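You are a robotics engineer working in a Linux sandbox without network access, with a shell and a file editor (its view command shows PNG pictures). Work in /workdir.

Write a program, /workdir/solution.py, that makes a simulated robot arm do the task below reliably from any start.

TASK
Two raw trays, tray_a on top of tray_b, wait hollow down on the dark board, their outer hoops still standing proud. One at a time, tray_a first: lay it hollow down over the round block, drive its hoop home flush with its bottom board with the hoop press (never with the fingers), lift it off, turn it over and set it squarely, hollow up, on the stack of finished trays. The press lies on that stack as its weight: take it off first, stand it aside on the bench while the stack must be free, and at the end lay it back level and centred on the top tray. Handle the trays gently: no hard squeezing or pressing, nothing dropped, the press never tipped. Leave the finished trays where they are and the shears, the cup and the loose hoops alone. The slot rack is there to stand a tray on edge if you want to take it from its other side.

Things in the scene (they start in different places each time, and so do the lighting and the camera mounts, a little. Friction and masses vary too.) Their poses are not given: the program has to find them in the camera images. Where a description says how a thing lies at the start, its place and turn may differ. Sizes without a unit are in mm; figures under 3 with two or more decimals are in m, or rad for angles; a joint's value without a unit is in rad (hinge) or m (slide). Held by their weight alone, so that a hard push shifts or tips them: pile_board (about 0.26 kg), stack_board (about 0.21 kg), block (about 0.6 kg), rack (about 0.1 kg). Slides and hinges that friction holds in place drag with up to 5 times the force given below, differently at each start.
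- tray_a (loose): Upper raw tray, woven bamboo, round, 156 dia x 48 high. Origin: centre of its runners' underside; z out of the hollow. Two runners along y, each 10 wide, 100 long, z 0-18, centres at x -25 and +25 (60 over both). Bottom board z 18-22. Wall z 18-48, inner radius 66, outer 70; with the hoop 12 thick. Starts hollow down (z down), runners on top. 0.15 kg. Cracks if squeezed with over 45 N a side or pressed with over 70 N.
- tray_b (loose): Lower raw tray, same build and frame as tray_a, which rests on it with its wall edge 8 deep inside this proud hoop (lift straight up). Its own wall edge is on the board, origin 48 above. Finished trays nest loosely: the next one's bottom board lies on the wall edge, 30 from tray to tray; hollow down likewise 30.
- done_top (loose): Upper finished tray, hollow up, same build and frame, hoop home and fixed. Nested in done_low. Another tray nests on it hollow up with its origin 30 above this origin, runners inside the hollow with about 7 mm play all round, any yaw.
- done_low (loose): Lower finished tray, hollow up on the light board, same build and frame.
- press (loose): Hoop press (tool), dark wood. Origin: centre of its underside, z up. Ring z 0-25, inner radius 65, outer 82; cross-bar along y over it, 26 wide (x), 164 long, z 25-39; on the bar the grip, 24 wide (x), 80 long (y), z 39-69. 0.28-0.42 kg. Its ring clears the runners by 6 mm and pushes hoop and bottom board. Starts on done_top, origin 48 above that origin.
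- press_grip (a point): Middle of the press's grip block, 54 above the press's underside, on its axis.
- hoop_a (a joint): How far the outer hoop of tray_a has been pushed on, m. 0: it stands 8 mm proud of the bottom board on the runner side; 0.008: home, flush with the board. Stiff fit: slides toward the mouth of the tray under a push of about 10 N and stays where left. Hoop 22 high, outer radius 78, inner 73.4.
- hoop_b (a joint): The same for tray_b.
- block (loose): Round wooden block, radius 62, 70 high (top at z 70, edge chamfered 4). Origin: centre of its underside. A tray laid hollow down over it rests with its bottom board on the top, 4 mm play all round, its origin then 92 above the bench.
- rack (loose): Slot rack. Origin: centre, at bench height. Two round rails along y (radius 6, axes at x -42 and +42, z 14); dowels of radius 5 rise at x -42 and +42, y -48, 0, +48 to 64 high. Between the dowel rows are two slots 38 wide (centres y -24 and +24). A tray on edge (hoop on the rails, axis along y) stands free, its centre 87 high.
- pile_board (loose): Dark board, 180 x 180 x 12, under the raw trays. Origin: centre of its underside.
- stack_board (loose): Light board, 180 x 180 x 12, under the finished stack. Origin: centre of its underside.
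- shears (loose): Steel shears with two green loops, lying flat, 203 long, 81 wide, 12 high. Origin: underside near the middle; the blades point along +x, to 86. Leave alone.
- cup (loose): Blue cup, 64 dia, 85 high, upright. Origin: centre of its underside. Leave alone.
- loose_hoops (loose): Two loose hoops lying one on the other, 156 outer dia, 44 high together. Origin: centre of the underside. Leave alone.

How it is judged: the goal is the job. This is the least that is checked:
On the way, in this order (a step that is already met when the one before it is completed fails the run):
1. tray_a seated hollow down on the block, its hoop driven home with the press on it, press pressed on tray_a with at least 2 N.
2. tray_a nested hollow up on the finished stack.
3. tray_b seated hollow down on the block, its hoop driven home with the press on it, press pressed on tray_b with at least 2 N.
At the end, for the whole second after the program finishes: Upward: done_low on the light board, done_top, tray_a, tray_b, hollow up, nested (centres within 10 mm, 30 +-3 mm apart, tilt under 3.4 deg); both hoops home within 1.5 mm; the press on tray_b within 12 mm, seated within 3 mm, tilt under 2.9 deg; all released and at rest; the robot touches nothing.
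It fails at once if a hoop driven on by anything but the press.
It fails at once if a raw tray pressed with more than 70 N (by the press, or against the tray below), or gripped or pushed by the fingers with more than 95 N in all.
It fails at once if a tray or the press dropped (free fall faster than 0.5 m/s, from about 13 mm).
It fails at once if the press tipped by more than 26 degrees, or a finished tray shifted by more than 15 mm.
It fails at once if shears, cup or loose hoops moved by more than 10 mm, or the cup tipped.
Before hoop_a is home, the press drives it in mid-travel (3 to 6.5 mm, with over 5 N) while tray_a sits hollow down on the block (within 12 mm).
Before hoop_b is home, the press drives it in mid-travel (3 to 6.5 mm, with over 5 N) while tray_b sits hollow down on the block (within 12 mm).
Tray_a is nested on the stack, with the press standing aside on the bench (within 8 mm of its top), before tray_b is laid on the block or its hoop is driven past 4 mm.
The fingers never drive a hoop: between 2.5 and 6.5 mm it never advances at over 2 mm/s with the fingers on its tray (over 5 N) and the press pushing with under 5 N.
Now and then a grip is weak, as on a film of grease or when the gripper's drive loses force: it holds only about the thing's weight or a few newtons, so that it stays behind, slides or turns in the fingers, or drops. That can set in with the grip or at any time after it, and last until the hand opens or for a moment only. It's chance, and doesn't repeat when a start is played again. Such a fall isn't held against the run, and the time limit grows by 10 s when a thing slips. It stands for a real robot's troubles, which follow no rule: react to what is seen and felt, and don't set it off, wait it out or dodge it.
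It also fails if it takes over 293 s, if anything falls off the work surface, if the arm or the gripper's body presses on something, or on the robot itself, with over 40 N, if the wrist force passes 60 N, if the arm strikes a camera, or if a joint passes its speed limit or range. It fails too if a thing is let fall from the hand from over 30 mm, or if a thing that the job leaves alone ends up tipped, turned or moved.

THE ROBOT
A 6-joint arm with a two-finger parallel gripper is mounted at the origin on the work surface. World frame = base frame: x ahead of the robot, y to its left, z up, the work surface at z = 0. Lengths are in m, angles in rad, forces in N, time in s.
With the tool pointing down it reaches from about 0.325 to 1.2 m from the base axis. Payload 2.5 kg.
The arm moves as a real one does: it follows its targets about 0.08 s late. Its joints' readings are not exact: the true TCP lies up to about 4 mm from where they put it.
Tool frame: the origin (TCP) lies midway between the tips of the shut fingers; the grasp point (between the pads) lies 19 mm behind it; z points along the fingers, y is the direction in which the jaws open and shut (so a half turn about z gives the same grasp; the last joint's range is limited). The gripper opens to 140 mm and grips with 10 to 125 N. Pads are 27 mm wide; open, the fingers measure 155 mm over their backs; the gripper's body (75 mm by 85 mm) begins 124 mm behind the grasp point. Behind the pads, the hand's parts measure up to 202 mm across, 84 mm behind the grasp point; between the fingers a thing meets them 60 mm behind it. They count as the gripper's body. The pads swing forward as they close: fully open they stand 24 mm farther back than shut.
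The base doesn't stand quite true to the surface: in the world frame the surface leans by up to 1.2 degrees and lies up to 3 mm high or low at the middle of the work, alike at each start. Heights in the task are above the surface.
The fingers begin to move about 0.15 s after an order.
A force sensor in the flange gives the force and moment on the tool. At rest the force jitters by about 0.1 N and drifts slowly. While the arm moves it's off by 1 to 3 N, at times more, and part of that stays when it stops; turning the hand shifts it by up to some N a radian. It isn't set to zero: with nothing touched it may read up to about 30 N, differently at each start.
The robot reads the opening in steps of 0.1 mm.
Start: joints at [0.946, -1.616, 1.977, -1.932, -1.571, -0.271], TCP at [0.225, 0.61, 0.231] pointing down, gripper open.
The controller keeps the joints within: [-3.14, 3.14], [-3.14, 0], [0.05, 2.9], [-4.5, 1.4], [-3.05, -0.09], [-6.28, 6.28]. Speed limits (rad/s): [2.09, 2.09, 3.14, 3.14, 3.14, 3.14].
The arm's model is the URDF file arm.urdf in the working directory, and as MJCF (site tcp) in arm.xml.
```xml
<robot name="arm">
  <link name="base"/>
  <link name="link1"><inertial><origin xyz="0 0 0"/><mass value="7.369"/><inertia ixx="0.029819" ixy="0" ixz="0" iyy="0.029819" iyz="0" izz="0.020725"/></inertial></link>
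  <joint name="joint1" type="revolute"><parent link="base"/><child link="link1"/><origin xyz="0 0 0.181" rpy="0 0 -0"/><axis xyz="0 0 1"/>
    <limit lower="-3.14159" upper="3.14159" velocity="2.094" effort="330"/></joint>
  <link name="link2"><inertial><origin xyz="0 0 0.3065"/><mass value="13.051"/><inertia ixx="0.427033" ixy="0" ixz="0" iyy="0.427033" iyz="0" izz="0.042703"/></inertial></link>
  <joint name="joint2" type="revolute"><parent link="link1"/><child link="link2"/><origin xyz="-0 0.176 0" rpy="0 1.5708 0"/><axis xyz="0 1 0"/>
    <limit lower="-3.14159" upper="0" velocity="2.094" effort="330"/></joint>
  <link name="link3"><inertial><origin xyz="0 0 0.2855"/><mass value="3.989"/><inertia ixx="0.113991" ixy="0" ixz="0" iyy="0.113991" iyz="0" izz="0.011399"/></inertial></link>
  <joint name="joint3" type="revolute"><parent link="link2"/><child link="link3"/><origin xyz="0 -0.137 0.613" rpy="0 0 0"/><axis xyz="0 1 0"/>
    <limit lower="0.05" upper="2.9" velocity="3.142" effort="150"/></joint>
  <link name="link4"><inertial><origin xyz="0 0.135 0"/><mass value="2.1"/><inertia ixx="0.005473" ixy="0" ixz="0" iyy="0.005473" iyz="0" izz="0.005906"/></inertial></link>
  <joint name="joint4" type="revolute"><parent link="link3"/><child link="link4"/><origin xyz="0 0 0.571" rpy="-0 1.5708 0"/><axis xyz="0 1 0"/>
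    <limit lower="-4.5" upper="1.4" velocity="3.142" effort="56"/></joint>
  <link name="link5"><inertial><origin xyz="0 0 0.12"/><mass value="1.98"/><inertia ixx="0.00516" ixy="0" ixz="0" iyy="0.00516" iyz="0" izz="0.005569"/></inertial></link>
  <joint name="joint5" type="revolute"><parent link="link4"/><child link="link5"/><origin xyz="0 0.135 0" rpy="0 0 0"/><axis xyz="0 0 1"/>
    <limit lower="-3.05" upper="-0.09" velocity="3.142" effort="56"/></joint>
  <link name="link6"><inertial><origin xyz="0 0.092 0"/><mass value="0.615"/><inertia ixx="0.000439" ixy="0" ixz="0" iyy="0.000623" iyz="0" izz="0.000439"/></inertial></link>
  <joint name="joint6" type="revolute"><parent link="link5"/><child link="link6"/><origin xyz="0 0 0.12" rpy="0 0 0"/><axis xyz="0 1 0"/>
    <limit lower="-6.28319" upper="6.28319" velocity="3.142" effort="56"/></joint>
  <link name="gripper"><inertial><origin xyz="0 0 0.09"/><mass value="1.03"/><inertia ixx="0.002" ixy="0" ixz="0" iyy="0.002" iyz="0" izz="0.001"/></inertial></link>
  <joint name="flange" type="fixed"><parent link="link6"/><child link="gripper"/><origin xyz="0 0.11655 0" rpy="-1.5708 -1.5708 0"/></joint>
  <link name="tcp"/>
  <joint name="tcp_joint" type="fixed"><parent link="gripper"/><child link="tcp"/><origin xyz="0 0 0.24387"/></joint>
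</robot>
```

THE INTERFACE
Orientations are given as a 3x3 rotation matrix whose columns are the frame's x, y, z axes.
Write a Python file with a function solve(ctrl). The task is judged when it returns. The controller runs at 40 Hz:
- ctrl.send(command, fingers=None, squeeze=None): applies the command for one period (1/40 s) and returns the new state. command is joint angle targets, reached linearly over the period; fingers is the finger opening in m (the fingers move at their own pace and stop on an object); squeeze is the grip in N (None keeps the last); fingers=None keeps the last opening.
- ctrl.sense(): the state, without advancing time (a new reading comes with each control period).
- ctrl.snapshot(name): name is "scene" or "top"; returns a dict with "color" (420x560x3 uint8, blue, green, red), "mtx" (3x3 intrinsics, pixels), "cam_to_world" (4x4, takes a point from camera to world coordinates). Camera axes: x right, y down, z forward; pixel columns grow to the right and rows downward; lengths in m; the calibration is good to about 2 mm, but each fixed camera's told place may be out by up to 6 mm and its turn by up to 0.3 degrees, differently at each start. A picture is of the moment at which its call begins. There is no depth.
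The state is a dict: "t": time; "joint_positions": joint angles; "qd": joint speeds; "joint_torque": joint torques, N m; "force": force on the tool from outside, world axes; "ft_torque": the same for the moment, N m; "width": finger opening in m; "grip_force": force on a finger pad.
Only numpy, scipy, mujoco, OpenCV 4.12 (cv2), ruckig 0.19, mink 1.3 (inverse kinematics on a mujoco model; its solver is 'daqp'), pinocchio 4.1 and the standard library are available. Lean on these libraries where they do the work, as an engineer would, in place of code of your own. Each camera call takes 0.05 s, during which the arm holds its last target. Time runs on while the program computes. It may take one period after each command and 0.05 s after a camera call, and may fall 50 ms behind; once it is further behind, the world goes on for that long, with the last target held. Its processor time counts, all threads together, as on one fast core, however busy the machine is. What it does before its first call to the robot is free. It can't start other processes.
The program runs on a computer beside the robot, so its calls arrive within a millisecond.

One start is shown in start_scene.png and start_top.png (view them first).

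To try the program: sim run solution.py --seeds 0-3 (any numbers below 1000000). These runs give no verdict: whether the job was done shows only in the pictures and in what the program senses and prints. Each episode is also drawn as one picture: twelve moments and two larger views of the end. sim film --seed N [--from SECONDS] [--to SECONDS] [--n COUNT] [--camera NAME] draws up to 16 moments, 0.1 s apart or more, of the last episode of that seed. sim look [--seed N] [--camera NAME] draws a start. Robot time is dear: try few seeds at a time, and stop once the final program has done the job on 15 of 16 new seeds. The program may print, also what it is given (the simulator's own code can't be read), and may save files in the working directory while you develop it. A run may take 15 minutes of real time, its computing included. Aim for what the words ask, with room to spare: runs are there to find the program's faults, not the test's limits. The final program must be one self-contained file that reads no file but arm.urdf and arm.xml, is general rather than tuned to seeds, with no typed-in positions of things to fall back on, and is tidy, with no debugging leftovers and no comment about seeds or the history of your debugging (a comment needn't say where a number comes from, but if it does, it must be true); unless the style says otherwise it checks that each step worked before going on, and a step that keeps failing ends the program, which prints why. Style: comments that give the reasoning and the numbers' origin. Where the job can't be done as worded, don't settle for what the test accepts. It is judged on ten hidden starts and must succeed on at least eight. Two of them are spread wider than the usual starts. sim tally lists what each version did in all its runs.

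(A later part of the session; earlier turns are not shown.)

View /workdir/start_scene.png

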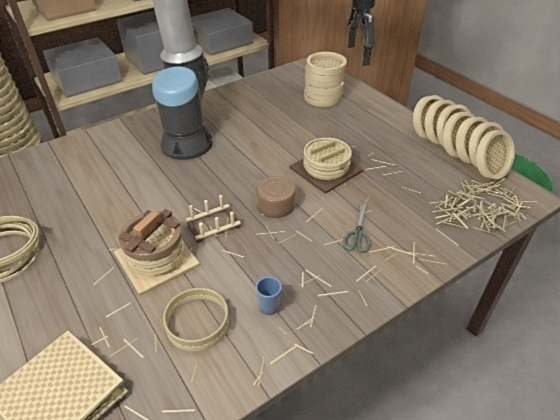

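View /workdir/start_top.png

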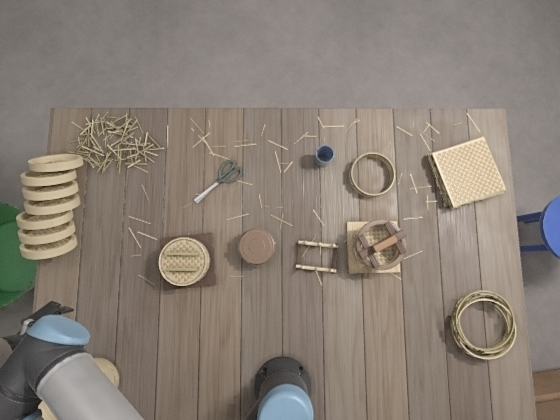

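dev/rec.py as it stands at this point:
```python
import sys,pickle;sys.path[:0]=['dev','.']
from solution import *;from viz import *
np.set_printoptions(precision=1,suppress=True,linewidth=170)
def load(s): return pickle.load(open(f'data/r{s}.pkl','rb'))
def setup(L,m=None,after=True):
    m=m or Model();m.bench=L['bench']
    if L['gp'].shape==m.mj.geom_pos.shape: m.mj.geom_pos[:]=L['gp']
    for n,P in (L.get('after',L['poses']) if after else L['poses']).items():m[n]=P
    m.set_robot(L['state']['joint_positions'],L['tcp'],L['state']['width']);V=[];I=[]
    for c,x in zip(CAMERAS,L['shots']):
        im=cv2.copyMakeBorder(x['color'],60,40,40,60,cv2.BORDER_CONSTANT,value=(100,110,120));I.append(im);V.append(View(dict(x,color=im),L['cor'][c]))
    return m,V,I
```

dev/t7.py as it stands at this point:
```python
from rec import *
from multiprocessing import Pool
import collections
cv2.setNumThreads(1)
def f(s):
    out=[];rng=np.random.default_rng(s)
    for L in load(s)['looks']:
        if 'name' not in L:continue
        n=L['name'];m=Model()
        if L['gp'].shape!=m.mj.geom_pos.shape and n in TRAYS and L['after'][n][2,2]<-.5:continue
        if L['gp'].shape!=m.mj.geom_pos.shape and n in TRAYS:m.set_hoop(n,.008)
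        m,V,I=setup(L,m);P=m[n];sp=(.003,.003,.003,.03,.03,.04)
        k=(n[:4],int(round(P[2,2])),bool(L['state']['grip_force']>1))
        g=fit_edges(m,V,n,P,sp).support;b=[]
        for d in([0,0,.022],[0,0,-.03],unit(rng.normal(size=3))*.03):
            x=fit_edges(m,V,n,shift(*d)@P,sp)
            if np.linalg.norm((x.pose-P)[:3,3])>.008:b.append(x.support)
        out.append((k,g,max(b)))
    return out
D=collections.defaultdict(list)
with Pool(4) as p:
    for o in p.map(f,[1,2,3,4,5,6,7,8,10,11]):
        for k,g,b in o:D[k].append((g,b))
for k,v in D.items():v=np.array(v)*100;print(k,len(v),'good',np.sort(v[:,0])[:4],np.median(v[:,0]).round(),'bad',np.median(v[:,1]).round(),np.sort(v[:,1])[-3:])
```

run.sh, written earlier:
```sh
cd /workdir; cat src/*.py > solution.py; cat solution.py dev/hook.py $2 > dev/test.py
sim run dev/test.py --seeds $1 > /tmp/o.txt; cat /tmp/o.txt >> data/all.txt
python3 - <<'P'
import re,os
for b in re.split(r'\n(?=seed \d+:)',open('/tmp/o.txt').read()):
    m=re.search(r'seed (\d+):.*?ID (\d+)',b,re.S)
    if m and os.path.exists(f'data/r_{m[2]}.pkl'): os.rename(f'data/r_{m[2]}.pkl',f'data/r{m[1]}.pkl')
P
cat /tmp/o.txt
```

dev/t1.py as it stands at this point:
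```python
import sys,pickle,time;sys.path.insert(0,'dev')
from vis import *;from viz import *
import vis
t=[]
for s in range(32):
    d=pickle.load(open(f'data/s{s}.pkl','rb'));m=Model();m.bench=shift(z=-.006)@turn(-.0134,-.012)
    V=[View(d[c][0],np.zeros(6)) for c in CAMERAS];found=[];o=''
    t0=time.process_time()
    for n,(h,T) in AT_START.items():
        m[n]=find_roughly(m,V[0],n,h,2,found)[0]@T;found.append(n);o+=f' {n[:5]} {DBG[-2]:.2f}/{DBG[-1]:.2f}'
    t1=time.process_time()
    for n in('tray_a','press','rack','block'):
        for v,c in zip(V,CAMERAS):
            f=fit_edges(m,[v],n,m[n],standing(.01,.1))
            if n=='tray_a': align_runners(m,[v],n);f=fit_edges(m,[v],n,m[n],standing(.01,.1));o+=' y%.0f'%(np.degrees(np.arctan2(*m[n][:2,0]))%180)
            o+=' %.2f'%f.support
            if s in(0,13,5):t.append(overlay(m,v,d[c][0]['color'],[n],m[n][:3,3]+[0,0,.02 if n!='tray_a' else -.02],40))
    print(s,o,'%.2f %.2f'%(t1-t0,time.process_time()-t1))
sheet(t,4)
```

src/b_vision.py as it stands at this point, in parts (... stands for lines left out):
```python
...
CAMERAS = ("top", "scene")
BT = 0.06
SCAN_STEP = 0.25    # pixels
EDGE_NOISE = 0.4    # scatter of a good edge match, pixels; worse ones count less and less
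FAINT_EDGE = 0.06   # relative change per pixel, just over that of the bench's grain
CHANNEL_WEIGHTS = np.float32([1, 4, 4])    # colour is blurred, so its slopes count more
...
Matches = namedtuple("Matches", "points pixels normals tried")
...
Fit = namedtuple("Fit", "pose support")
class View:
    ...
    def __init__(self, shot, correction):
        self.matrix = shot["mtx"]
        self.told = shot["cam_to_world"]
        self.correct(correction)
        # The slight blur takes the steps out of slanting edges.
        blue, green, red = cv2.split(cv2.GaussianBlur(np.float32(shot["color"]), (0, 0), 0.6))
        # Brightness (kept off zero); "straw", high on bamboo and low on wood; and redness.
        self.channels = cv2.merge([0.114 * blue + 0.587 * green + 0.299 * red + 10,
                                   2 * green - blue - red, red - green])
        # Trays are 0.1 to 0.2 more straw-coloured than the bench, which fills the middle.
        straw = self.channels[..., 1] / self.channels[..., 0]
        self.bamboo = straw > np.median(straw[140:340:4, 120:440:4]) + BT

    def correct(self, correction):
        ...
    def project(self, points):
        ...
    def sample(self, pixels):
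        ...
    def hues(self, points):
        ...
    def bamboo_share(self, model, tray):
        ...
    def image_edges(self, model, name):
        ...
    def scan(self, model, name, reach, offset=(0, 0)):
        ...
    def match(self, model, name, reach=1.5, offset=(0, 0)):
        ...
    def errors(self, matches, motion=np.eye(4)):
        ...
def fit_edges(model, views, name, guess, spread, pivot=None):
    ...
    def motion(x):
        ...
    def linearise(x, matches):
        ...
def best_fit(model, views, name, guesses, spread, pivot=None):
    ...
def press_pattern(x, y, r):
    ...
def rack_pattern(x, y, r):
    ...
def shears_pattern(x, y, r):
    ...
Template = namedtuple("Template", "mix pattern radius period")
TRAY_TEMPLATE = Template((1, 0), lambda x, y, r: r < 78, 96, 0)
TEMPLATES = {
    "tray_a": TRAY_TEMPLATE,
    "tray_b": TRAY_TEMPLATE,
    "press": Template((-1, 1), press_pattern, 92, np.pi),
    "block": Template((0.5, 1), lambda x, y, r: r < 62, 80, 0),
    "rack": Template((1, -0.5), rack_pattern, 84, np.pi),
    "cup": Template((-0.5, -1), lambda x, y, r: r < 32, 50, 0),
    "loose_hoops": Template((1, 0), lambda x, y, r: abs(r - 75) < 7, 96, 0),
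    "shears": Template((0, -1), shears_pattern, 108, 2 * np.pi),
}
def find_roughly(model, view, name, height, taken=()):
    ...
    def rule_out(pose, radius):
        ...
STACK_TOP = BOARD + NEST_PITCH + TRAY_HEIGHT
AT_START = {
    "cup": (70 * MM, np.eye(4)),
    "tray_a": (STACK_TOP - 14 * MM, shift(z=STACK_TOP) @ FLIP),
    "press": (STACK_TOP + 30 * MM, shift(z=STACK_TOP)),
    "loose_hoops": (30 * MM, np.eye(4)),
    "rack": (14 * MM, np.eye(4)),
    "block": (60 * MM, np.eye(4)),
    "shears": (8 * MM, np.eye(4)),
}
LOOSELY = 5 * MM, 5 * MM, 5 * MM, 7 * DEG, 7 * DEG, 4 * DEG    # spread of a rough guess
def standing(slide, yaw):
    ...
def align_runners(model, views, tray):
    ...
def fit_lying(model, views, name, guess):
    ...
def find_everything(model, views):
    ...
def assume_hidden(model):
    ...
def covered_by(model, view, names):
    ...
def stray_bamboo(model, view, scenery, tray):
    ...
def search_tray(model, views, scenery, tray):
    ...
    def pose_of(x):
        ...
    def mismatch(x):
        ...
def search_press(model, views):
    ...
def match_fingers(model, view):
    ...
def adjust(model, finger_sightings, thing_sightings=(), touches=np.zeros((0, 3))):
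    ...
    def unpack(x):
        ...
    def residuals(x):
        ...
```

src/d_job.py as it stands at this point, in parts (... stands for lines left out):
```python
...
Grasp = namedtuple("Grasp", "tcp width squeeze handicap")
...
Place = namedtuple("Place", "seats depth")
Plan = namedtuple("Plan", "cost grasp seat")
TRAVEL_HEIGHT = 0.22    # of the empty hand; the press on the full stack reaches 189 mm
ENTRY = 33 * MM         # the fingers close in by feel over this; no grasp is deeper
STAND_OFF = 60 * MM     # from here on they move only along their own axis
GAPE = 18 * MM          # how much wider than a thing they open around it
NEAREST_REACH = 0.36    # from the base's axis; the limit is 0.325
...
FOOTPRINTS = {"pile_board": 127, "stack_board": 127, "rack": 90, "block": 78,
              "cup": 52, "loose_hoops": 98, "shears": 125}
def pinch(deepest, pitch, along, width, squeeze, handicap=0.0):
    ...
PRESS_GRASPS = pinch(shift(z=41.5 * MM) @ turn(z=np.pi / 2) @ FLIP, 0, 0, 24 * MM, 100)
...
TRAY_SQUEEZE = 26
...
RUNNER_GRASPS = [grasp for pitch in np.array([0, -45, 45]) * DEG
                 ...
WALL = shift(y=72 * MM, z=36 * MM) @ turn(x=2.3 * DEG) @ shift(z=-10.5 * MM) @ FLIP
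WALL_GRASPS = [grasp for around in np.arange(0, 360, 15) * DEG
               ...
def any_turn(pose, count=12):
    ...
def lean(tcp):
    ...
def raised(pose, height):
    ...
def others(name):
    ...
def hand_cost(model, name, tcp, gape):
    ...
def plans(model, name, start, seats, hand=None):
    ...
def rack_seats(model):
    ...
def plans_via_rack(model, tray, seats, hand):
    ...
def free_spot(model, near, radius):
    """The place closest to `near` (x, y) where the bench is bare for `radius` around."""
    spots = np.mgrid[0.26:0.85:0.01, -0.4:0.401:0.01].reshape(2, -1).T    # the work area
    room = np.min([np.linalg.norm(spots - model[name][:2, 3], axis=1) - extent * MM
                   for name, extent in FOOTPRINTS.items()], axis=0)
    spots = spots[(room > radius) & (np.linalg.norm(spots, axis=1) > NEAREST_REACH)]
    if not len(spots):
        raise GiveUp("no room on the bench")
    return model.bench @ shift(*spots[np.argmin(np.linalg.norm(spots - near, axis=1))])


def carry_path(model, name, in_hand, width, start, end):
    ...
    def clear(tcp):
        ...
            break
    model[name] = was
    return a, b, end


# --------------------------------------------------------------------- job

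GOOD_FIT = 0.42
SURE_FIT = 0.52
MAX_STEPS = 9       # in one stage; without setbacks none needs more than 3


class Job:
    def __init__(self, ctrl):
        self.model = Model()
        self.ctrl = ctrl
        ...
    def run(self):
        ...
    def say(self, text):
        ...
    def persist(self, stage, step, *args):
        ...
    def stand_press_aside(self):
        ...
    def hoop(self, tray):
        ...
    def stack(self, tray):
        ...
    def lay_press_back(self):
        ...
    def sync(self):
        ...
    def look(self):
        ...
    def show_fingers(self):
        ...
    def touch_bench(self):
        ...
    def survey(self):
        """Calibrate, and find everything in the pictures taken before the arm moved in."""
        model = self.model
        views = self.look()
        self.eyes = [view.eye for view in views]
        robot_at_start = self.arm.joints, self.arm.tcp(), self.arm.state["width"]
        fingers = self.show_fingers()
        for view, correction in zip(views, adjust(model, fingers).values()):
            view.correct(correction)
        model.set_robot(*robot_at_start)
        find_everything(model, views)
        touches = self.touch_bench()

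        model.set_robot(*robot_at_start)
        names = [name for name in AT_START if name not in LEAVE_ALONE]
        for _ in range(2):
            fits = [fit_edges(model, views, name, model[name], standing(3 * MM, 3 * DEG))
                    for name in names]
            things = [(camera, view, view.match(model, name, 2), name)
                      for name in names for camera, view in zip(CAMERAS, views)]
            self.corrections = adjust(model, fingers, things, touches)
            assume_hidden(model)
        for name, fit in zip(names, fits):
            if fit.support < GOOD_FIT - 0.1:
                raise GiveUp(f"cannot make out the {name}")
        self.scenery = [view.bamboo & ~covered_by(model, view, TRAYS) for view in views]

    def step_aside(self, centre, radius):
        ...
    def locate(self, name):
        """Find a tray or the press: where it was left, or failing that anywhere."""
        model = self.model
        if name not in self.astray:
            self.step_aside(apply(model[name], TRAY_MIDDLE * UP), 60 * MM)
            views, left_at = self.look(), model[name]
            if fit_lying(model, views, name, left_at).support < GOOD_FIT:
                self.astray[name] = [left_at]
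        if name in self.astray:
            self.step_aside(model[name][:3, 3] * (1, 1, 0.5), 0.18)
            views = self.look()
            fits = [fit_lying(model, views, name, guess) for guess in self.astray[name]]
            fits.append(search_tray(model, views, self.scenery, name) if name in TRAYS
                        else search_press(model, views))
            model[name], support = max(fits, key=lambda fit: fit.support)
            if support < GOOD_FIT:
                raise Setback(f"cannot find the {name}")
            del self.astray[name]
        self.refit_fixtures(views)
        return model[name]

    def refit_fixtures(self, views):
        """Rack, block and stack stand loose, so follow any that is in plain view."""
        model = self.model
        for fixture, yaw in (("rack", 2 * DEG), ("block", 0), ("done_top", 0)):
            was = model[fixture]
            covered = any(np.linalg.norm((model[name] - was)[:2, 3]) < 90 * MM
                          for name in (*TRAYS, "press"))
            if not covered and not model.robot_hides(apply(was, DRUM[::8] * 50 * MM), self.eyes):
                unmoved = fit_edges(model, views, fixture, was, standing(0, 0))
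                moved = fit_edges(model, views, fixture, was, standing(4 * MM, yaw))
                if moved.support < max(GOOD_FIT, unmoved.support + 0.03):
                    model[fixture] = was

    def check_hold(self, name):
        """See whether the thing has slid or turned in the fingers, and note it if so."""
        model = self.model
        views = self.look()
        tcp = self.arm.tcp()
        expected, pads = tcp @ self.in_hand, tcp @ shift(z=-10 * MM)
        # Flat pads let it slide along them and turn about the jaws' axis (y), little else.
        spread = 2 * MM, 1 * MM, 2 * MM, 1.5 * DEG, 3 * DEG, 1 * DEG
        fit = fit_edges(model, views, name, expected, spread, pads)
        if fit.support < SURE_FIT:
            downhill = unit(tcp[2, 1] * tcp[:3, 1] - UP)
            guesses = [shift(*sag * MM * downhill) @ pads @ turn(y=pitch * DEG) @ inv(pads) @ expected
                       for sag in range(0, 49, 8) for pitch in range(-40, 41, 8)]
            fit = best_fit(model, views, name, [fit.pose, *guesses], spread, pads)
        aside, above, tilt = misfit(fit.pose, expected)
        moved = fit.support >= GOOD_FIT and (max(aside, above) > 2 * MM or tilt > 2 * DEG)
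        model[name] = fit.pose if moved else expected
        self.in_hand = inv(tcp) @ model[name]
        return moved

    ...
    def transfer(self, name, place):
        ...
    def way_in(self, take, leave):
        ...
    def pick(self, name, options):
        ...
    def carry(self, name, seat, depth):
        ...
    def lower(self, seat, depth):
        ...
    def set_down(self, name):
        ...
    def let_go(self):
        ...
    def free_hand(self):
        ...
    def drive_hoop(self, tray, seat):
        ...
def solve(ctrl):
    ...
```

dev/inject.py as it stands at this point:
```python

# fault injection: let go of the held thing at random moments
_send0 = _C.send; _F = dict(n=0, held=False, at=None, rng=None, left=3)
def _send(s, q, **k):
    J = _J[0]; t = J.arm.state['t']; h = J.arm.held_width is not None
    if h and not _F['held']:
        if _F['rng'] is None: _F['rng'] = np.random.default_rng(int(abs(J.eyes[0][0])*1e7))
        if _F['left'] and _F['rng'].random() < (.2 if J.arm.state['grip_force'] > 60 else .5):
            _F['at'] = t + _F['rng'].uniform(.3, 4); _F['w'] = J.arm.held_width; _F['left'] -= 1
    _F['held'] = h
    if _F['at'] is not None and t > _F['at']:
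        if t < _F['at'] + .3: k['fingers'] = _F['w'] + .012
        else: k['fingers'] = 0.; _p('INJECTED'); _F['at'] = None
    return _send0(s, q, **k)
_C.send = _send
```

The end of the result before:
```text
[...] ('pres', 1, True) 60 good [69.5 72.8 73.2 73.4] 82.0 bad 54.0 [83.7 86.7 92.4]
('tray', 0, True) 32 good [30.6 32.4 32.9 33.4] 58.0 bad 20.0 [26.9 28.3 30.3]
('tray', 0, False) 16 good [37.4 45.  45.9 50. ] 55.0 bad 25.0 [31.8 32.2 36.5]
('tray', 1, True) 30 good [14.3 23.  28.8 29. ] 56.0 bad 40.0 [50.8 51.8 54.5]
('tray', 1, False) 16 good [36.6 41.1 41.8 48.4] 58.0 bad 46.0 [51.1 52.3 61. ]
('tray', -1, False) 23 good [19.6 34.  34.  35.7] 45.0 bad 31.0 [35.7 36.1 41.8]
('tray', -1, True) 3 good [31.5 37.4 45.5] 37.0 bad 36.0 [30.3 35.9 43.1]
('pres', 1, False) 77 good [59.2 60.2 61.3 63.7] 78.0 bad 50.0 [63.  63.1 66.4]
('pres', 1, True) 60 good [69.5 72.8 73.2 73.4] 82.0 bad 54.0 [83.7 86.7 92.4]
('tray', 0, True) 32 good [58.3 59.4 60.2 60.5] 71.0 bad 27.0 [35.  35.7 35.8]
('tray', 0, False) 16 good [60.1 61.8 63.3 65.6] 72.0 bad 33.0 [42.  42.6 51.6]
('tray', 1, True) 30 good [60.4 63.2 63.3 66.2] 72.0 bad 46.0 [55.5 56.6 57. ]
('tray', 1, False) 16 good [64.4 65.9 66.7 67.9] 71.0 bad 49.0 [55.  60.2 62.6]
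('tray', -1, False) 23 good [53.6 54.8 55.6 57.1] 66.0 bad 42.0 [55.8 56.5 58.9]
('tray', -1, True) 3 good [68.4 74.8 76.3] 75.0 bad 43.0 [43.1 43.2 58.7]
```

```bash
cd /workdir; cat src/*.py | sed "s/^BT = 0.06/BT = 0.03/" > solution.py; cat > dev/t8.py <<'E'
from rec import *
from multiprocessing import Pool
cv2.setNumThreads(1)
Q=[0.946, -1.616, 1.977, -1.932, -1.571, -0.271]
def f(s):
    d=pickle.load(open(f'data/s{s}.pkl','rb'));m=Model();m.data.qpos[:]=Q
    V=[View(d[c][0],np.zeros(6)) for c in CAMERAS];find_everything(m,V);o=[]
    for v in V:
        st=v.channels[...,1]/v.channels[...,0];b=st[140:340,120:440];o+=[*(np.percentile(st[covered_by(m,v,['tray_a'])],[10,50])-np.median(b)),np.percentile(b,80)-np.median(b)]
    im=d['top'][0]['color'].copy();v=V[0]
    C=[(m[n],r*MM,(0,0,255)) for n,r in FOOTPRINTS.items()]+[(free_spot(m,m['block'][:2,3],.117),.082,(0,255,0))]+[(free_spot(m,p,.06),.025,(255,255,0)) for p in((0.75, 0.05), (0.35, -0.3), (0.35, 0.3))]
    for P,r,c in C:cv2.polylines(im,[np.int32(v.project(apply(P,DRUM[::2]*[r,r,0])))],1,c)
    return np.array(o)*100,im[120:350,90:470]
with Pool(4) as p:R=p.map(f,range(32))
A=np.array([r[0] for r in R]);print(A.min(0),np.median(A,0),A.max(0));sheet([r[1] for r in R],4)
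E
export OMP_NUM_THREADS=1; python3 dev/t8.py; python3 dev/t7.py
```

View /workdir/pics/z.png

```text
[4.3 6.6 0.7 2.1 5.8 1. ] [4.9 7.7 0.9 6.  9.2 1.1] [ 5.7  8.3  1.1  8.6 10.1  1.6]
('pres', 1, False) 77 good [59.2 60.2 61.3 63.7] 78.0 bad 50.0 [63.  63.1 66.4]
('pres', 1, True) 60 good [69.5 72.8 73.2 73.4] 82.0 bad 54.0 [83.7 86.7 92.4]
('tray', 0, True) 32 good [60.8 62.4 62.9 63.2] 71.0 bad 30.0 [36.9 37.8 46.8]
('tray', 0, False) 16 good [61.8 62.8 65.6 65.8] 72.0 bad 34.0 [42.  42.6 51.6]
('tray', 1, True) 30 good [60.4 63.2 63.3 66.2] 72.0 bad 47.0 [55.5 56.6 57. ]
('tray', 1, False) 16 good [64.4 65.9 66.7 67.9] 71.0 bad 49.0 [57.6 60.2 62.6]
('tray', -1, False) 23 good [59.4 61.6 61.6 62. ] 68.0 bad 53.0 [57.1 58.9 64.4]
('tray', -1, True) 3 good [75.8 76.3 83.1] 76.0 bad 53.0 [45.8 53.  58.7]
```

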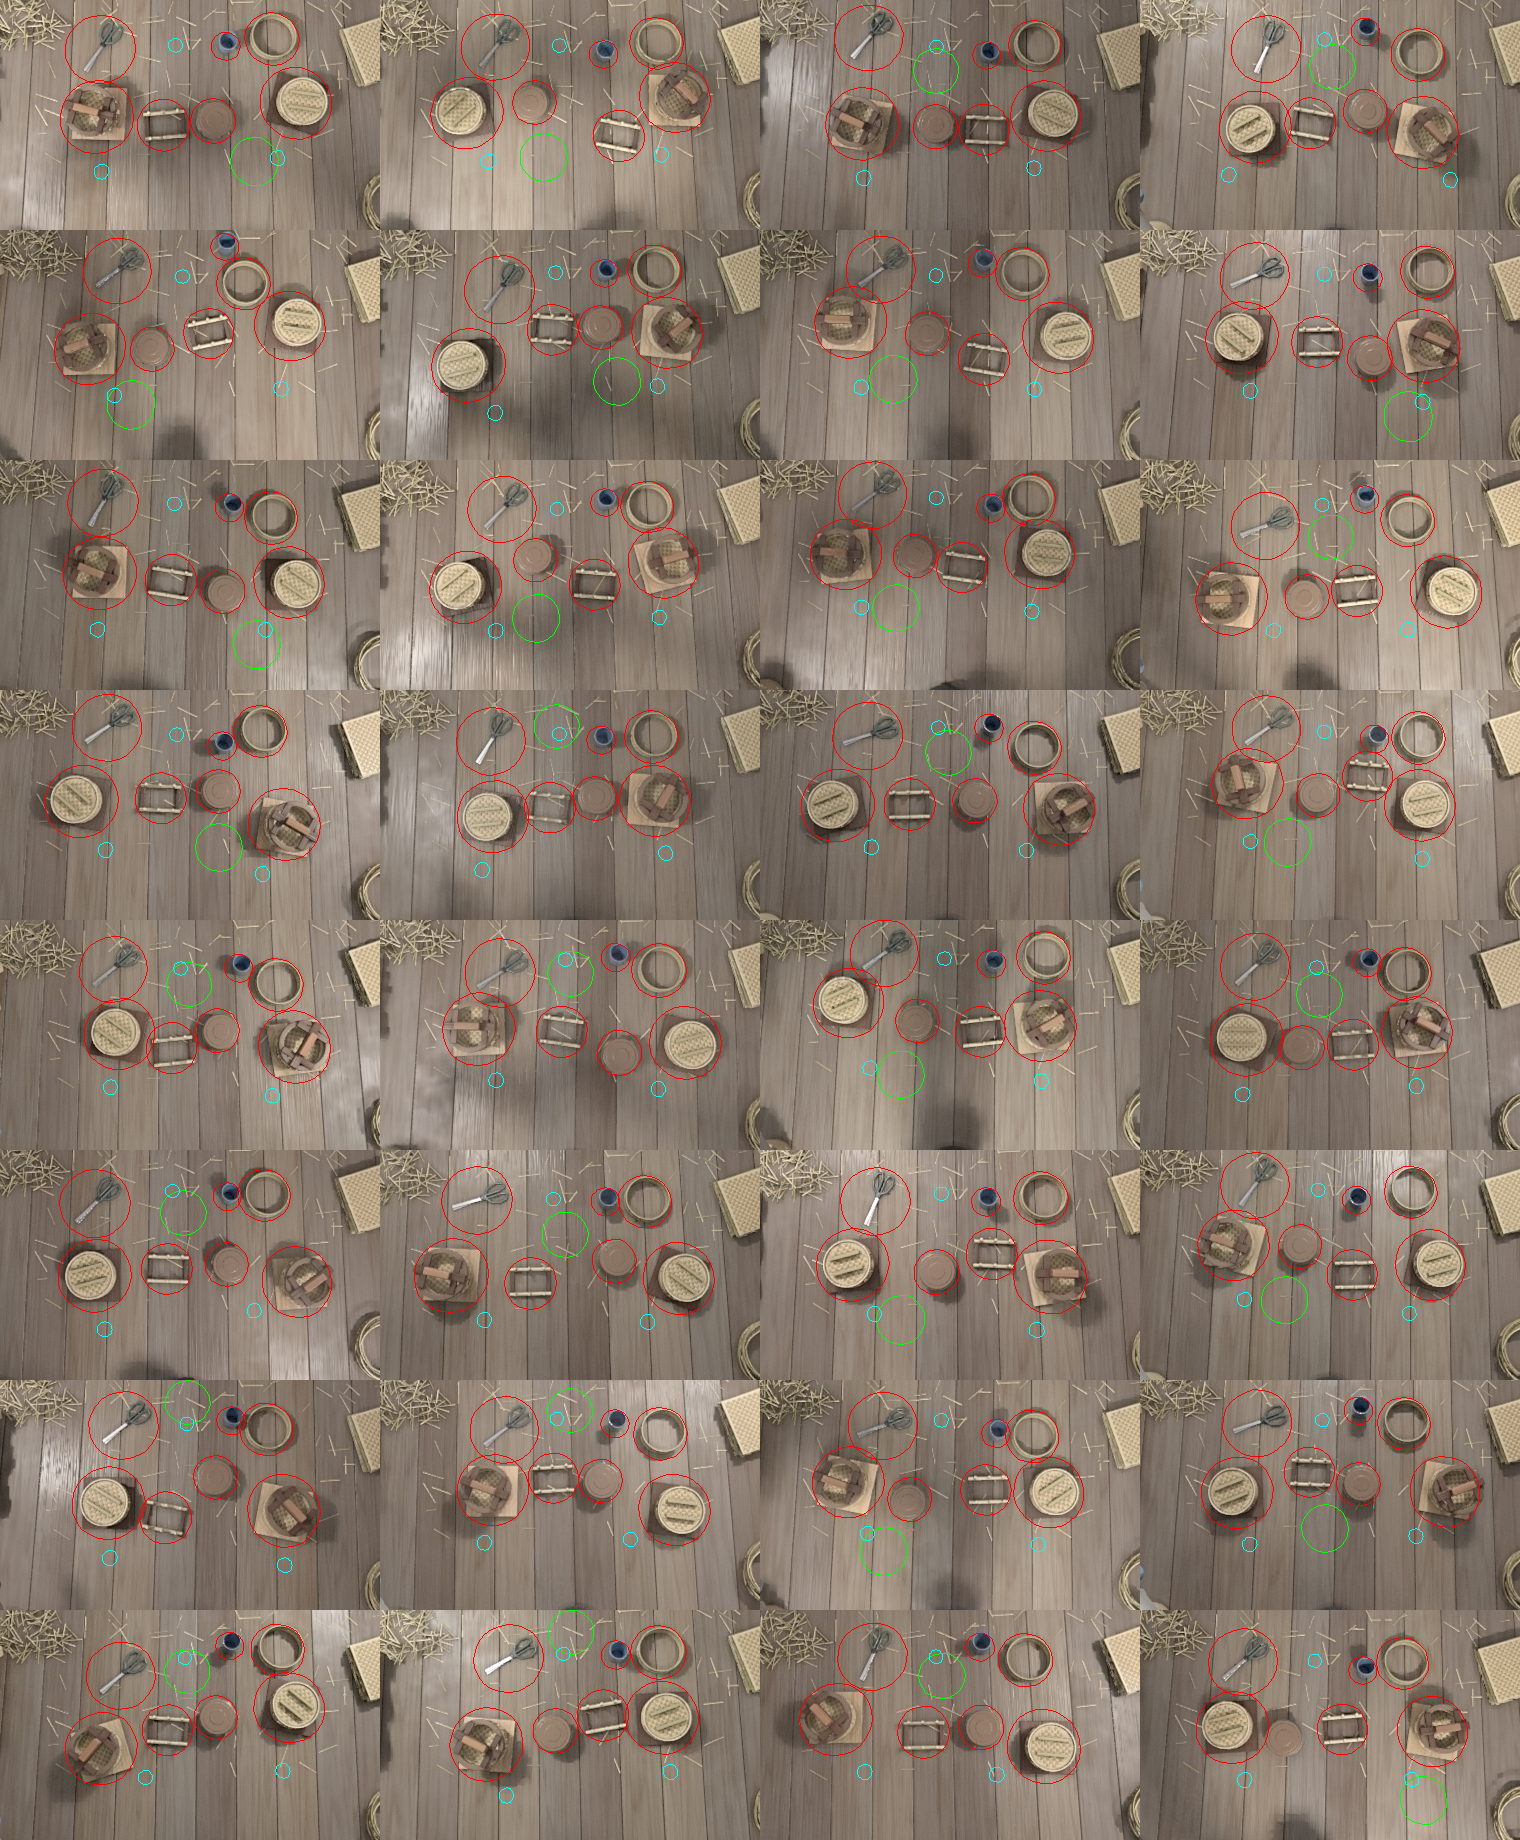

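```bash
cd /workdir; python3 - <<'E'
def cut(a,b,new):
    global s
    i=s.index(a);j=s.index(b,i);s=s[:i]+new+s[j:]
def rep(a,b):
    global s
    assert a in s,a
    s=s.replace(a,b)
p='src/b_vision.py';s=open(p).read()
rep("BT = 0.06\n","");rep("+ BT","+ 0.03");rep("Trays are 0.1 to 0.2 more straw-coloured than the bench, which fills the middle.","Trays measure 0.06 to 0.1 more straw than the bench, which fills the middle.")
open(p,'w').write(s)
p='src/d_job.py';s=open(p).read()
rep("GOOD_FIT = 0.42\nSURE_FIT = 0.52\n","""# In recorded pictures right poses had a support of 0.6 to 0.85, wrong ones mostly 0.3 to 0.55.
SURE_FIT = 0.6      # below this, look further for a better fit
CLEAR_LEAD = 0.07   # by which such a fit must beat the expected one
FAIR_FIT = 0.4      # below this, the thing has not been found
""")
rep("0.26:0.85:0.01, -0.4:0.401:0.01","0.2:0.85:0.01, -0.42:0.421:0.01")
rep("fit.support < GOOD_FIT - 0.1","fit.support < FAIR_FIT")
cut("        if name not in self.astray:","        self.refit_fixtures",'''        fit = Fit(model[name], 0.0)
        if name not in self.astray:
            self.step_aside(apply(model[name], TRAY_MIDDLE * UP), 60 * MM)
            views = self.look()
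            fit = fit_lying(model, views, name, model[name])
        if fit.support < SURE_FIT:
            self.step_aside(model[name][:3, 3] * (1, 1, 0.5), 0.18)
            views = self.look()
            fits = [fit_lying(model, views, name, guess) for guess in self.astray.get(name, [])]
            fit = max([fit, *fits], key=lambda fit: fit.support)
            elsewhere = (search_tray(model, views, self.scenery, name) if name in TRAYS
                         else search_press(model, views))
            if elsewhere.support > fit.support + CLEAR_LEAD:
                fit = elsewhere
        model[name] = fit.pose
        if fit.support < FAIR_FIT:
            raise Setback(f"cannot find the {name}")
        self.astray.pop(name, None)
''')
rep("max(GOOD_FIT, unmoved","max(SURE_FIT, unmoved")
cut("            guesses = [shift(*sag","        aside, above, tilt = misfit(fit.pose, expected)",'''            turned = [pads @ turn(y=pitch * DEG) @ inv(pads) @ expected
                      for pitch in range(-40, 41, 8)]
            guesses = [shift(*sag * MM * downhill) @ pose
                       for pose in turned for sag in range(0, 49, 8)]    # half a runner
            slid = best_fit(model, views, name, guesses, spread, pads)
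            if slid.support > fit.support + CLEAR_LEAD:
                fit = slid
''')
rep("fit.support >= GOOD_FIT and","fit.support >= FAIR_FIT and")
assert 'GOOD_FIT' not in s
open(p,'w').write(s)
p='dev/inject.py';s=open(p).read();s=s.replace("uniform(.3, 4)","uniform(.5, 2.8)");open(p,'w').write(s)
E
bash dev/run.sh 10-13 dev/inject.py | grep -v 'hold press False\|s\] st\|s\] hooping\|hold tray_. False'; sim tally | tail -2
```

```text
seed 10: ran (191.64 s, 9.44 s of it while the program computed)
  peaks (forces smoothed over 0.04 s; joint_speed as a share of its limit): {'wrist_N': 19.03, 'joint_speed': 0.57}
  printed:
       24.4 bench [ 11.9 -13.  999.8  -5.4] ('cup', [718.0, -150.0]) ('tray_', [555.0, -334.0]) ('press', [530.0, 366.0]) ('loose', [758.0, -290.0]) ('rack', [499.0, -55.0]) ('block', [533.0, 116.0]) ('shear', [758.0, 282.0])
       25.5 loc press [529.8 366.   86.1] d [-0.5  0.1  0. ] tilt 0.0 sup 0.82
       32.9 hold press True sup 0.67 [-1.9  1.9  0.6] [ 0.7  1.1 -0.5] w 20.2 f 98
       35.0 touch press 2.2
       37.4 loc press [339.2 140.5  -3.2] d [-0.8  0.4  0. ] tilt 0.0 sup 0.72 ('done_top', [-1.8, 2.4])
       37.8 loc tray_a [ 554.8 -334.1   95.5] d [-0.3 -0.1  0. ] tilt 0.0 sup 0.79
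       45.9 hold tray_a True sup 0.75 [-0.1 -1.4 -2.2] [1.  0.3 0.1] w 58.1 f 35
       46.2 INJECTED
       46.5 hold tray_a True sup 0.25 [-1.9 -3.   1.9] [-3.   1.6 -0. ] w 54.7 f 0
    [ 48.1 s] setback: it slipped out of the fingers
       50.5 loc tray_a [530.6 116.3  91.4] d [-0.9  0.6 -0.3] tilt 0.8 sup 0.77
       51.9 loc press [339.  140.4  -3.2] d [-0.2 -0.   0. ] tilt 0.0 sup 0.70
    [ 56.1 s] setback: the grip is weak, 16 N
       58.5 loc press [337.4 140.6  -3.2] d [-1.6  0.2  0. ] tilt 0.0 sup 0.68
       58.9 loc tray_a [530.6 116.3  91.4] d [-0.  0. -0.] tilt 0.0 sup 0.76
       59.4 loc press [337.3 140.6  -3.2] d [-0. -0.  0.] tilt 0.0 sup 0.74
       68.4 touch press 0.2
    [ 73.7 s] hoop driven 7.5 mm, stopped firm under 23 N
       76.2 hold press True sup 0.71 [-2.  -0.   0.1] [ 0.5  1.2 -0.7] w 20.0 f 98
       78.2 touch press 2.3
       80.5 loc press [339.3 140.   -3.2] d [-0.7 -0.   0. ] tilt 0.0 sup 0.65
       80.9 loc tray_a [530.6 116.2  91.4] d [ 0.1 -0.1 -0. ] tilt 0.0 sup 0.81
       93.5 touch tray_a -1.2
       95.2 loc tray_a [499.9 -61.3  88.3] d [2.9 1.4 0. ] tilt 0.8 sup 0.66
       102.2 INJECTED
       104.2 hold tray_a True sup 0.70 [-0.8  7.3  2.3] [ 8.   0.6 -0. ] w 11.6 f 26
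       107.9 touch tray_a 0.1
       110.3 loc tray_a [528.4 368.7  68.1] d [-0.3  0.7  0. ] tilt 0.0 sup 0.72
       110.7 loc tray_b [ 555.  -334.3   65.5] d [-0.4  0.1 -0. ] tilt 0.0 sup 0.82
       122.8 touch tray_b 0.2
       125.1 loc tray_b [530.1 116.3  91.4] d [-1.4 -0.3 -0. ] tilt 0.0 sup 0.81
       126.3 loc press [339.4 140.   -3.2] d [ 0.1 -0.   0. ] tilt 0.0 sup 0.69
       135.2 touch press 0.6
    [140.8 s] hoop driven 8.0 mm, stopped firm under 23 N
       145.0 touch press 0.7
       147.4 loc press [337.9 139.9  -3.2] d [-2.1 -0.1  0. ] tilt 0.0 sup 0.69
       147.7 loc tray_b [530.4 116.2  91.4] d [ 0.2 -0.1 -0. ] tilt 0.0 sup 0.82
       156.5 hold tray_b True sup 0.77 [-1.3 -3.8  0.7] [ 0.8 -0.2 -0.6] w 58.4 f 26
       161.1 touch tray_b 0.3
       162.8 loc tray_b [501.4 -41.1  86.8] d [ 2.3  3.8 -1.3] tilt 2.4 sup 0.70
       172.2 hold tray_b True sup 0.68 [-1.4  0.1  2.4] [-0.4  1.8 -0.4] w 11.1 f 25
       175.7 touch tray_b -0.3
       177.9 loc tray_b [528.1 368.6  98.1] d [ 0.  -0.5  0. ] tilt 0.0 sup 0.69 ('rack', [3.0, -1.6])
    [177.9 s] laying the press back
       178.3 loc press [338.1 139.9  -3.2] d [0.2 0.  0. ] tilt 0.0 sup 0.67
       185.9 hold press True sup 0.85 [-0.5 -2.5 -0. ] [-0.6  0.2  0.3] w 20.0 f 98
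       188.1 touch press 1.2
       190.1 loc press [525.9 369.8 146.1] d [-1.6  0.6 -0. ] tilt 0.0 sup 0.81
    [190.1 s] done
    ID 4224685
seed 11: ran (109.47 s, 10.38 s of it while the program computed)
  peaks (forces smoothed over 0.04 s; joint_speed as a share of its limit): {'wrist_N': 18.12, 'joint_speed': 0.56}
  printed:
       24.8 bench [ 12.1 -13.1 999.8  -5.6] ('cup', [778.0, -106.0]) ('tray_', [438.0, -385.0]) ('press', [418.0, 373.0]) ('loose', [698.0, -262.0]) ('rack', [442.0, -68.0]) ('block', [419.0, 109.0]) ('shear', [682.0, 258.0])
       26.1 loc press [418.1 372.8  84.6] d [0.3 0.3 0. ] tilt 0.0 sup 0.76
       35.7 touch press 0.1
       38.1 loc press [627.9  21.1   1.8] d [-2.1  1.  -0. ] tilt 0.0 sup 0.78
       38.4 loc tray_a [ 437.1 -384.4   94.8] d [-0.5  0.2  0. ] tilt 0.0 sup 0.75
       45.7 INJECTED
    [ 46.0 s] setback: it slipped out of the fingers
       48.3 loc tray_a [425.7  58.2  47.4] d [  8.  -51.7 -90.6] tilt 143.9 sup 0.75 ('rack', [0.5, -5.0]) ('done_top', [-2.1, 1.6])
    [ 55.1 s] setback: the fingers closed to 2 mm, not 12
       57.5 loc tray_a [419.9  60.9  49.3] d [-5.8  2.7  1.8] tilt 0.8 sup 0.66
    [ 62.6 s] setback: the fingers closed to 2 mm, not 12
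       64.9 loc tray_a [421.3  61.4  48.6] d [ 1.4  0.5 -0.6] tilt 0.5 sup 0.66
    [ 69.8 s] setback: the fingers closed to 2 mm, not 12
       72.2 loc tray_a [415.8  63.2  49.8] d [-5.5  1.8  1.1] tilt 1.3 sup 0.63
    [ 77.1 s] setback: the fingers closed to 2 mm, not 12
       79.7 loc tray_a [417.4  64.7  48.9] d [ 1.6  1.5 -0.8] tilt 0.5 sup 0.62
    [ 84.7 s] setback: the fingers closed to 2 mm, not 12
       87.2 loc tray_a [420.2  66.3  46.2] d [ 2.8  1.6 -2.7] tilt 1.9 sup 0.70
    [ 92.2 s] setback: the fingers closed to 2 mm, not 12
       94.6 loc tray_a [414.4  63.   45.7] d [-5.8 -3.2 -0.6] tilt 2.7 sup 0.62
    [ 99.5 s] setback: the fingers closed to 2 mm, not 12
       101.8 loc tray_a [422.6  65.6  43.7] d [ 8.3  2.5 -1.9] tilt 1.8 sup 0.68
    [106.7 s] setback: the fingers closed to 2 mm, not 12
    [108.2 s] giving up: hooping tray_a keeps failing: the fingers closed to 2 mm, not 12
    ID 3926223
seed 12: ran (209.1 s, 14.62 s of it while the program computed)
  peaks (forces smoothed over 0.04 s; joint_speed as a share of its limit): {'wrist_N': 19.57, 'joint_speed': 0.57}
  printed:
       25.6 bench [ 11.9 -13.  999.8  -5.4] ('cup', [710.0, -118.0]) ('tray_', [509.0, 381.0]) ('press', [424.0, -333.0]) ('loose', [766.0, -262.0]) ('rack', [520.0, 101.0]) ('block', [542.0, -104.0]) ('shear', [778.0, 298.0])
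       26.7 loc press [ 424.  -333.    93.9] d [-0.1  0.2  0. ] tilt 0.0 sup 0.65
       34.6 INJECTED
    [ 34.9 s] setback: it slipped out of the fingers
       37.5 loc press [721.   52.    2.6] d [ -8.8   2.  -37.8] tilt 0.0 sup 0.69
       38.4 loc tray_a [509.4 380.9  85.7] d [ 0.3 -0.1 -0. ] tilt 0.0 sup 0.73
    [ 43.9 s] setback: the grip is weak, 12 N
       46.3 loc tray_a [510.1 380.1  85.7] d [ 0.7 -0.8  0. ] tilt 0.0 sup 0.70
       56.7 touch tray_a -0.2
       59.0 loc tray_a [ 540.3 -101.    94.3] d [ 0.2  0.8 -0. ] tilt 0.0 sup 0.70
       59.6 loc press [721.1  51.7   2.5] d [ 0.1 -0.3 -0. ] tilt 0.0 sup 0.73
    [ 64.2 s] setback: the grip is weak, 26 N
       66.7 loc press [721.6  51.9   2.6] d [0.5 0.1 0. ] tilt 0.0 sup 0.66
       67.6 loc tray_a [ 540.3 -101.    94.3] d [-0.  0. -0.] tilt 0.0 sup 0.69
       68.7 loc press [721.7  51.9   2.6] d [ 0.1 -0.   0. ] tilt 0.0 sup 0.66
       77.8 touch press -0.0
    [ 83.3 s] hoop driven 7.7 mm, stopped firm under 23 N
       87.7 touch press 0.6
       90.2 loc press [729.6  49.5   2.6] d [-0.4 -0.5  0. ] tilt 0.0 sup 0.62
       91.2 loc tray_a [ 539.9 -100.6   94.3] d [-0.4  0.3 -0. ] tilt 0.0 sup 0.75
       99.7 hold tray_a True sup 0.74 [-0.1  2.1 -0.2] [-1.4  0.5 -0.2] w 58.4 f 27
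       104.4 touch tray_a -0.1
       106.1 loc tray_a [514.8  44.1  86.3] d [-1.6 -0.8 -0.8] tilt 0.2 sup 0.63
       115.5 hold tray_a True sup 0.24 [-0.2 -1.2 -0.4] [-0.9  0.1  0.1] w 10.8 f 25
       123.0 touch tray_a 0.9
       124.5 loc tray_a [ 424.4 -333.7   75.9] d [ 0.1 -0.2 -0. ] tilt 0.0 sup 0.66 ('rack', [-1.6, 0.4])
       124.9 loc tray_b [509.3 380.4  55.7] d [-0.2 -0.2 -0. ] tilt 0.0 sup 0.67
       137.0 touch tray_b -0.2
       139.4 loc tray_b [ 540.2 -100.7   94.3] d [ 0.1  1.1 -0. ] tilt 0.0 sup 0.66
       139.9 loc press [729.6  49.6   2.6] d [ 0.   0.1 -0. ] tilt 0.0 sup 0.68
       149.5 touch press -0.5
    [154.8 s] hoop driven 7.8 mm, stopped firm under 23 N
       159.2 touch press 0.5
       161.7 loc press [729.4  49.5   2.6] d [-0.5 -0.5  0. ] tilt 0.0 sup 0.66
       162.8 loc tray_b [ 539.8 -100.4   94.3] d [-0.5  0.3 -0. ] tilt 0.0 sup 0.76
       175.5 touch tray_b -1.5
       177.1 loc tray_b [513.9  45.6  86.6] d [-0.7  0.3 -0.5] tilt 0.4 sup 0.65
       183.7 INJECTED
       186.6 hold tray_b True sup 0.70 [1.2 6.8 4. ] [ 8.  -1.5  0. ] w 11.5 f 25
       193.2 touch tray_b 0.6
       194.7 loc tray_b [ 424.2 -333.8  105.9] d [ 0.2 -0.5 -0. ] tilt 0.0 sup 0.60 ('rack', [-1.6, 2.5])
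    [194.7 s] laying the press back
       195.1 loc press [729.4  49.9   2.6] d [-0.   0.4 -0. ] tilt 0.0 sup 0.70 ('rack', [0.6, 11.0])
       203.4 hold press True sup 0.79 [ 0.7  1.9 -0.4] [0.5 0.1 0. ] w 20.0 f 98
       205.7 touch press 0.5
       207.5 loc press [ 423.8 -332.7  153.9] d [0.2 0.4 0. ] tilt 0.0 sup 0.70
    [207.5 s] done
    ID 4054045
seed 13: ran (209.47 s, 9.39 s of it while the program computed)
  peaks (forces smoothed over 0.04 s; joint_speed as a share of its limit): {'wrist_N': 20.08, 'joint_speed': 0.56}
  printed:
       25.2 bench [ 11.7 -12.9 999.8  -5.3] ('cup', [722.0, -106.0]) ('tray_', [450.0, 290.0]) ('press', [506.0, -290.0]) ('loose', [734.0, -290.0]) ('rack', [481.0, 87.0]) ('block', [515.0, -78.0]) ('shear', [726.0, 294.0])
       26.3 loc press [ 505.9 -290.3   94.4] d [0. 0. 0.] tilt 0.0 sup 0.94
       36.4 touch press 0.7
       38.9 loc press [788.7  50.6   3.3] d [-1.3  0.6  0. ] tilt 0.0 sup 0.65
       40.0 loc tray_a [449.8 290.2  86.2] d [ 0.  -0.1  0. ] tilt 0.0 sup 0.81
       46.3 INJECTED
    [ 46.5 s] setback: it slipped out of the fingers
       49.0 loc tray_a [456.5 166.1  93.4] d [-30.6  90.  -39.4] tilt 14.6 sup 0.74
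       56.5 INJECTED
    [ 56.8 s] setback: it slipped out of the fingers
       59.1 loc tray_a [513.9 -80.3  93.7] d [  0.6  -3.9 -49.1] tilt 0.0 sup 0.70 ('rack', [-0.1, -1.6])
       60.3 loc press [788.6  50.7   3.3] d [-0.1  0.1  0. ] tilt 0.0 sup 0.62
       70.3 touch press -0.6
    [ 78.2 s] hoop driven 8.4 mm, stopped firm under 24 N
       82.9 touch press 0.1
       85.5 loc press [789.6  50.2   3.3] d [-0.4  0.1  0. ] tilt 0.0 sup 0.65
       86.4 loc tray_a [513.8 -80.3  93.7] d [-0.1  0.1 -0. ] tilt 0.0 sup 0.81
       93.2 INJECTED
    [ 93.5 s] setback: it slipped out of the fingers
       96.0 loc tray_a [513.3 -67.1 102.8] d [  8.8 -12.7 -68.2] tilt 27.8 sup 0.81
       104.6 hold tray_a True sup 0.75 [-0.  -3.4 -0.6] [-2.1  0.1 -0.5] w 58.4 f 26
       109.5 touch tray_a -0.9
       112.6 loc tray_a [482.5  95.9  82.3] d [ 1.3  0.7 -3.8] tilt 0.7 sup 0.07
       122.2 hold tray_a True sup 0.69 [-0.1  0.8  2.1] [-0.3  0.6 -0.3] w 12.0 f 26
       125.5 touch tray_a 0.2
       127.9 loc tray_a [ 505.9 -289.2   76.3] d [ 0.5  0.8 -0. ] tilt 0.0 sup 0.77 ('rack', [0.4, -1.5])
       128.3 loc tray_b [449.9 289.9  56.2] d [-0.3  0.1  0. ] tilt 0.0 sup 0.69
       139.9 touch tray_b 0.2
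       142.2 loc tray_b [513.3 -74.7  93.7] d [-0.1  0.8 -0. ] tilt 0.0 sup 0.80
       142.7 loc press [789.6  50.4   3.3] d [0.  0.2 0. ] tilt 0.0 sup 0.68
       152.6 touch press -0.6
    [158.1 s] hoop driven 7.9 mm, stopped firm under 23 N
       162.7 touch press 0.6
       165.2 loc press [789.6  50.1   3.3] d [-0.3  0.1  0. ] tilt 0.0 sup 0.65
       166.1 loc tray_b [513.2 -74.8  93.7] d [-0.1 -0.1 -0. ] tilt 0.0 sup 0.78
       174.5 hold tray_b True sup 0.68 [-0.  -2.1  0. ] [-0.5 -0.1 -0.1] w 58.5 f 26
       179.3 touch tray_b -1.0
       181.0 loc tray_b [482.9  94.7  85.2] d [ 1.4  0.9 -0.9] tilt 0.4 sup 0.66
       190.2 hold tray_b True sup 0.72 [1.3 0.  4. ] [-0.8 -1.9  0.4] w 10.9 f 25
       193.6 touch tray_b 0.1
       195.9 loc tray_b [ 505.2 -288.8  106.3] d [-0.3  0.  -0. ] tilt 0.0 sup 0.68
    [195.9 s] laying the press back
       196.3 loc press [789.7  50.2   3.3] d [0.1 0.1 0. ] tilt 0.0 sup 0.67 ('rack', [0.7, -1.2])
       206.1 touch press 0.6
       208.0 loc press [ 506.3 -287.7  154.3] d [1.7 0.5 0. ] tilt 0.0 sup 0.89
    [208.0 s] done
    ID 4199823
seed 10 drawn, picture: /workdir/pics/film_58_10.png
seed 11 drawn, picture: /workdir/pics/film_58_11.png
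seed 12 drawn, picture: /workdir/pics/film_58_12.png
seed 13 drawn, picture: /workdir/pics/film_58_13.png
4 run
version 10, dev/test.py: 4 runs, on seeds 10-13; peak wrist force 20 N, highest fall 66 mm, largest shift of a thing to be left alone 15 mm
The program as it stands hasn't run.
```

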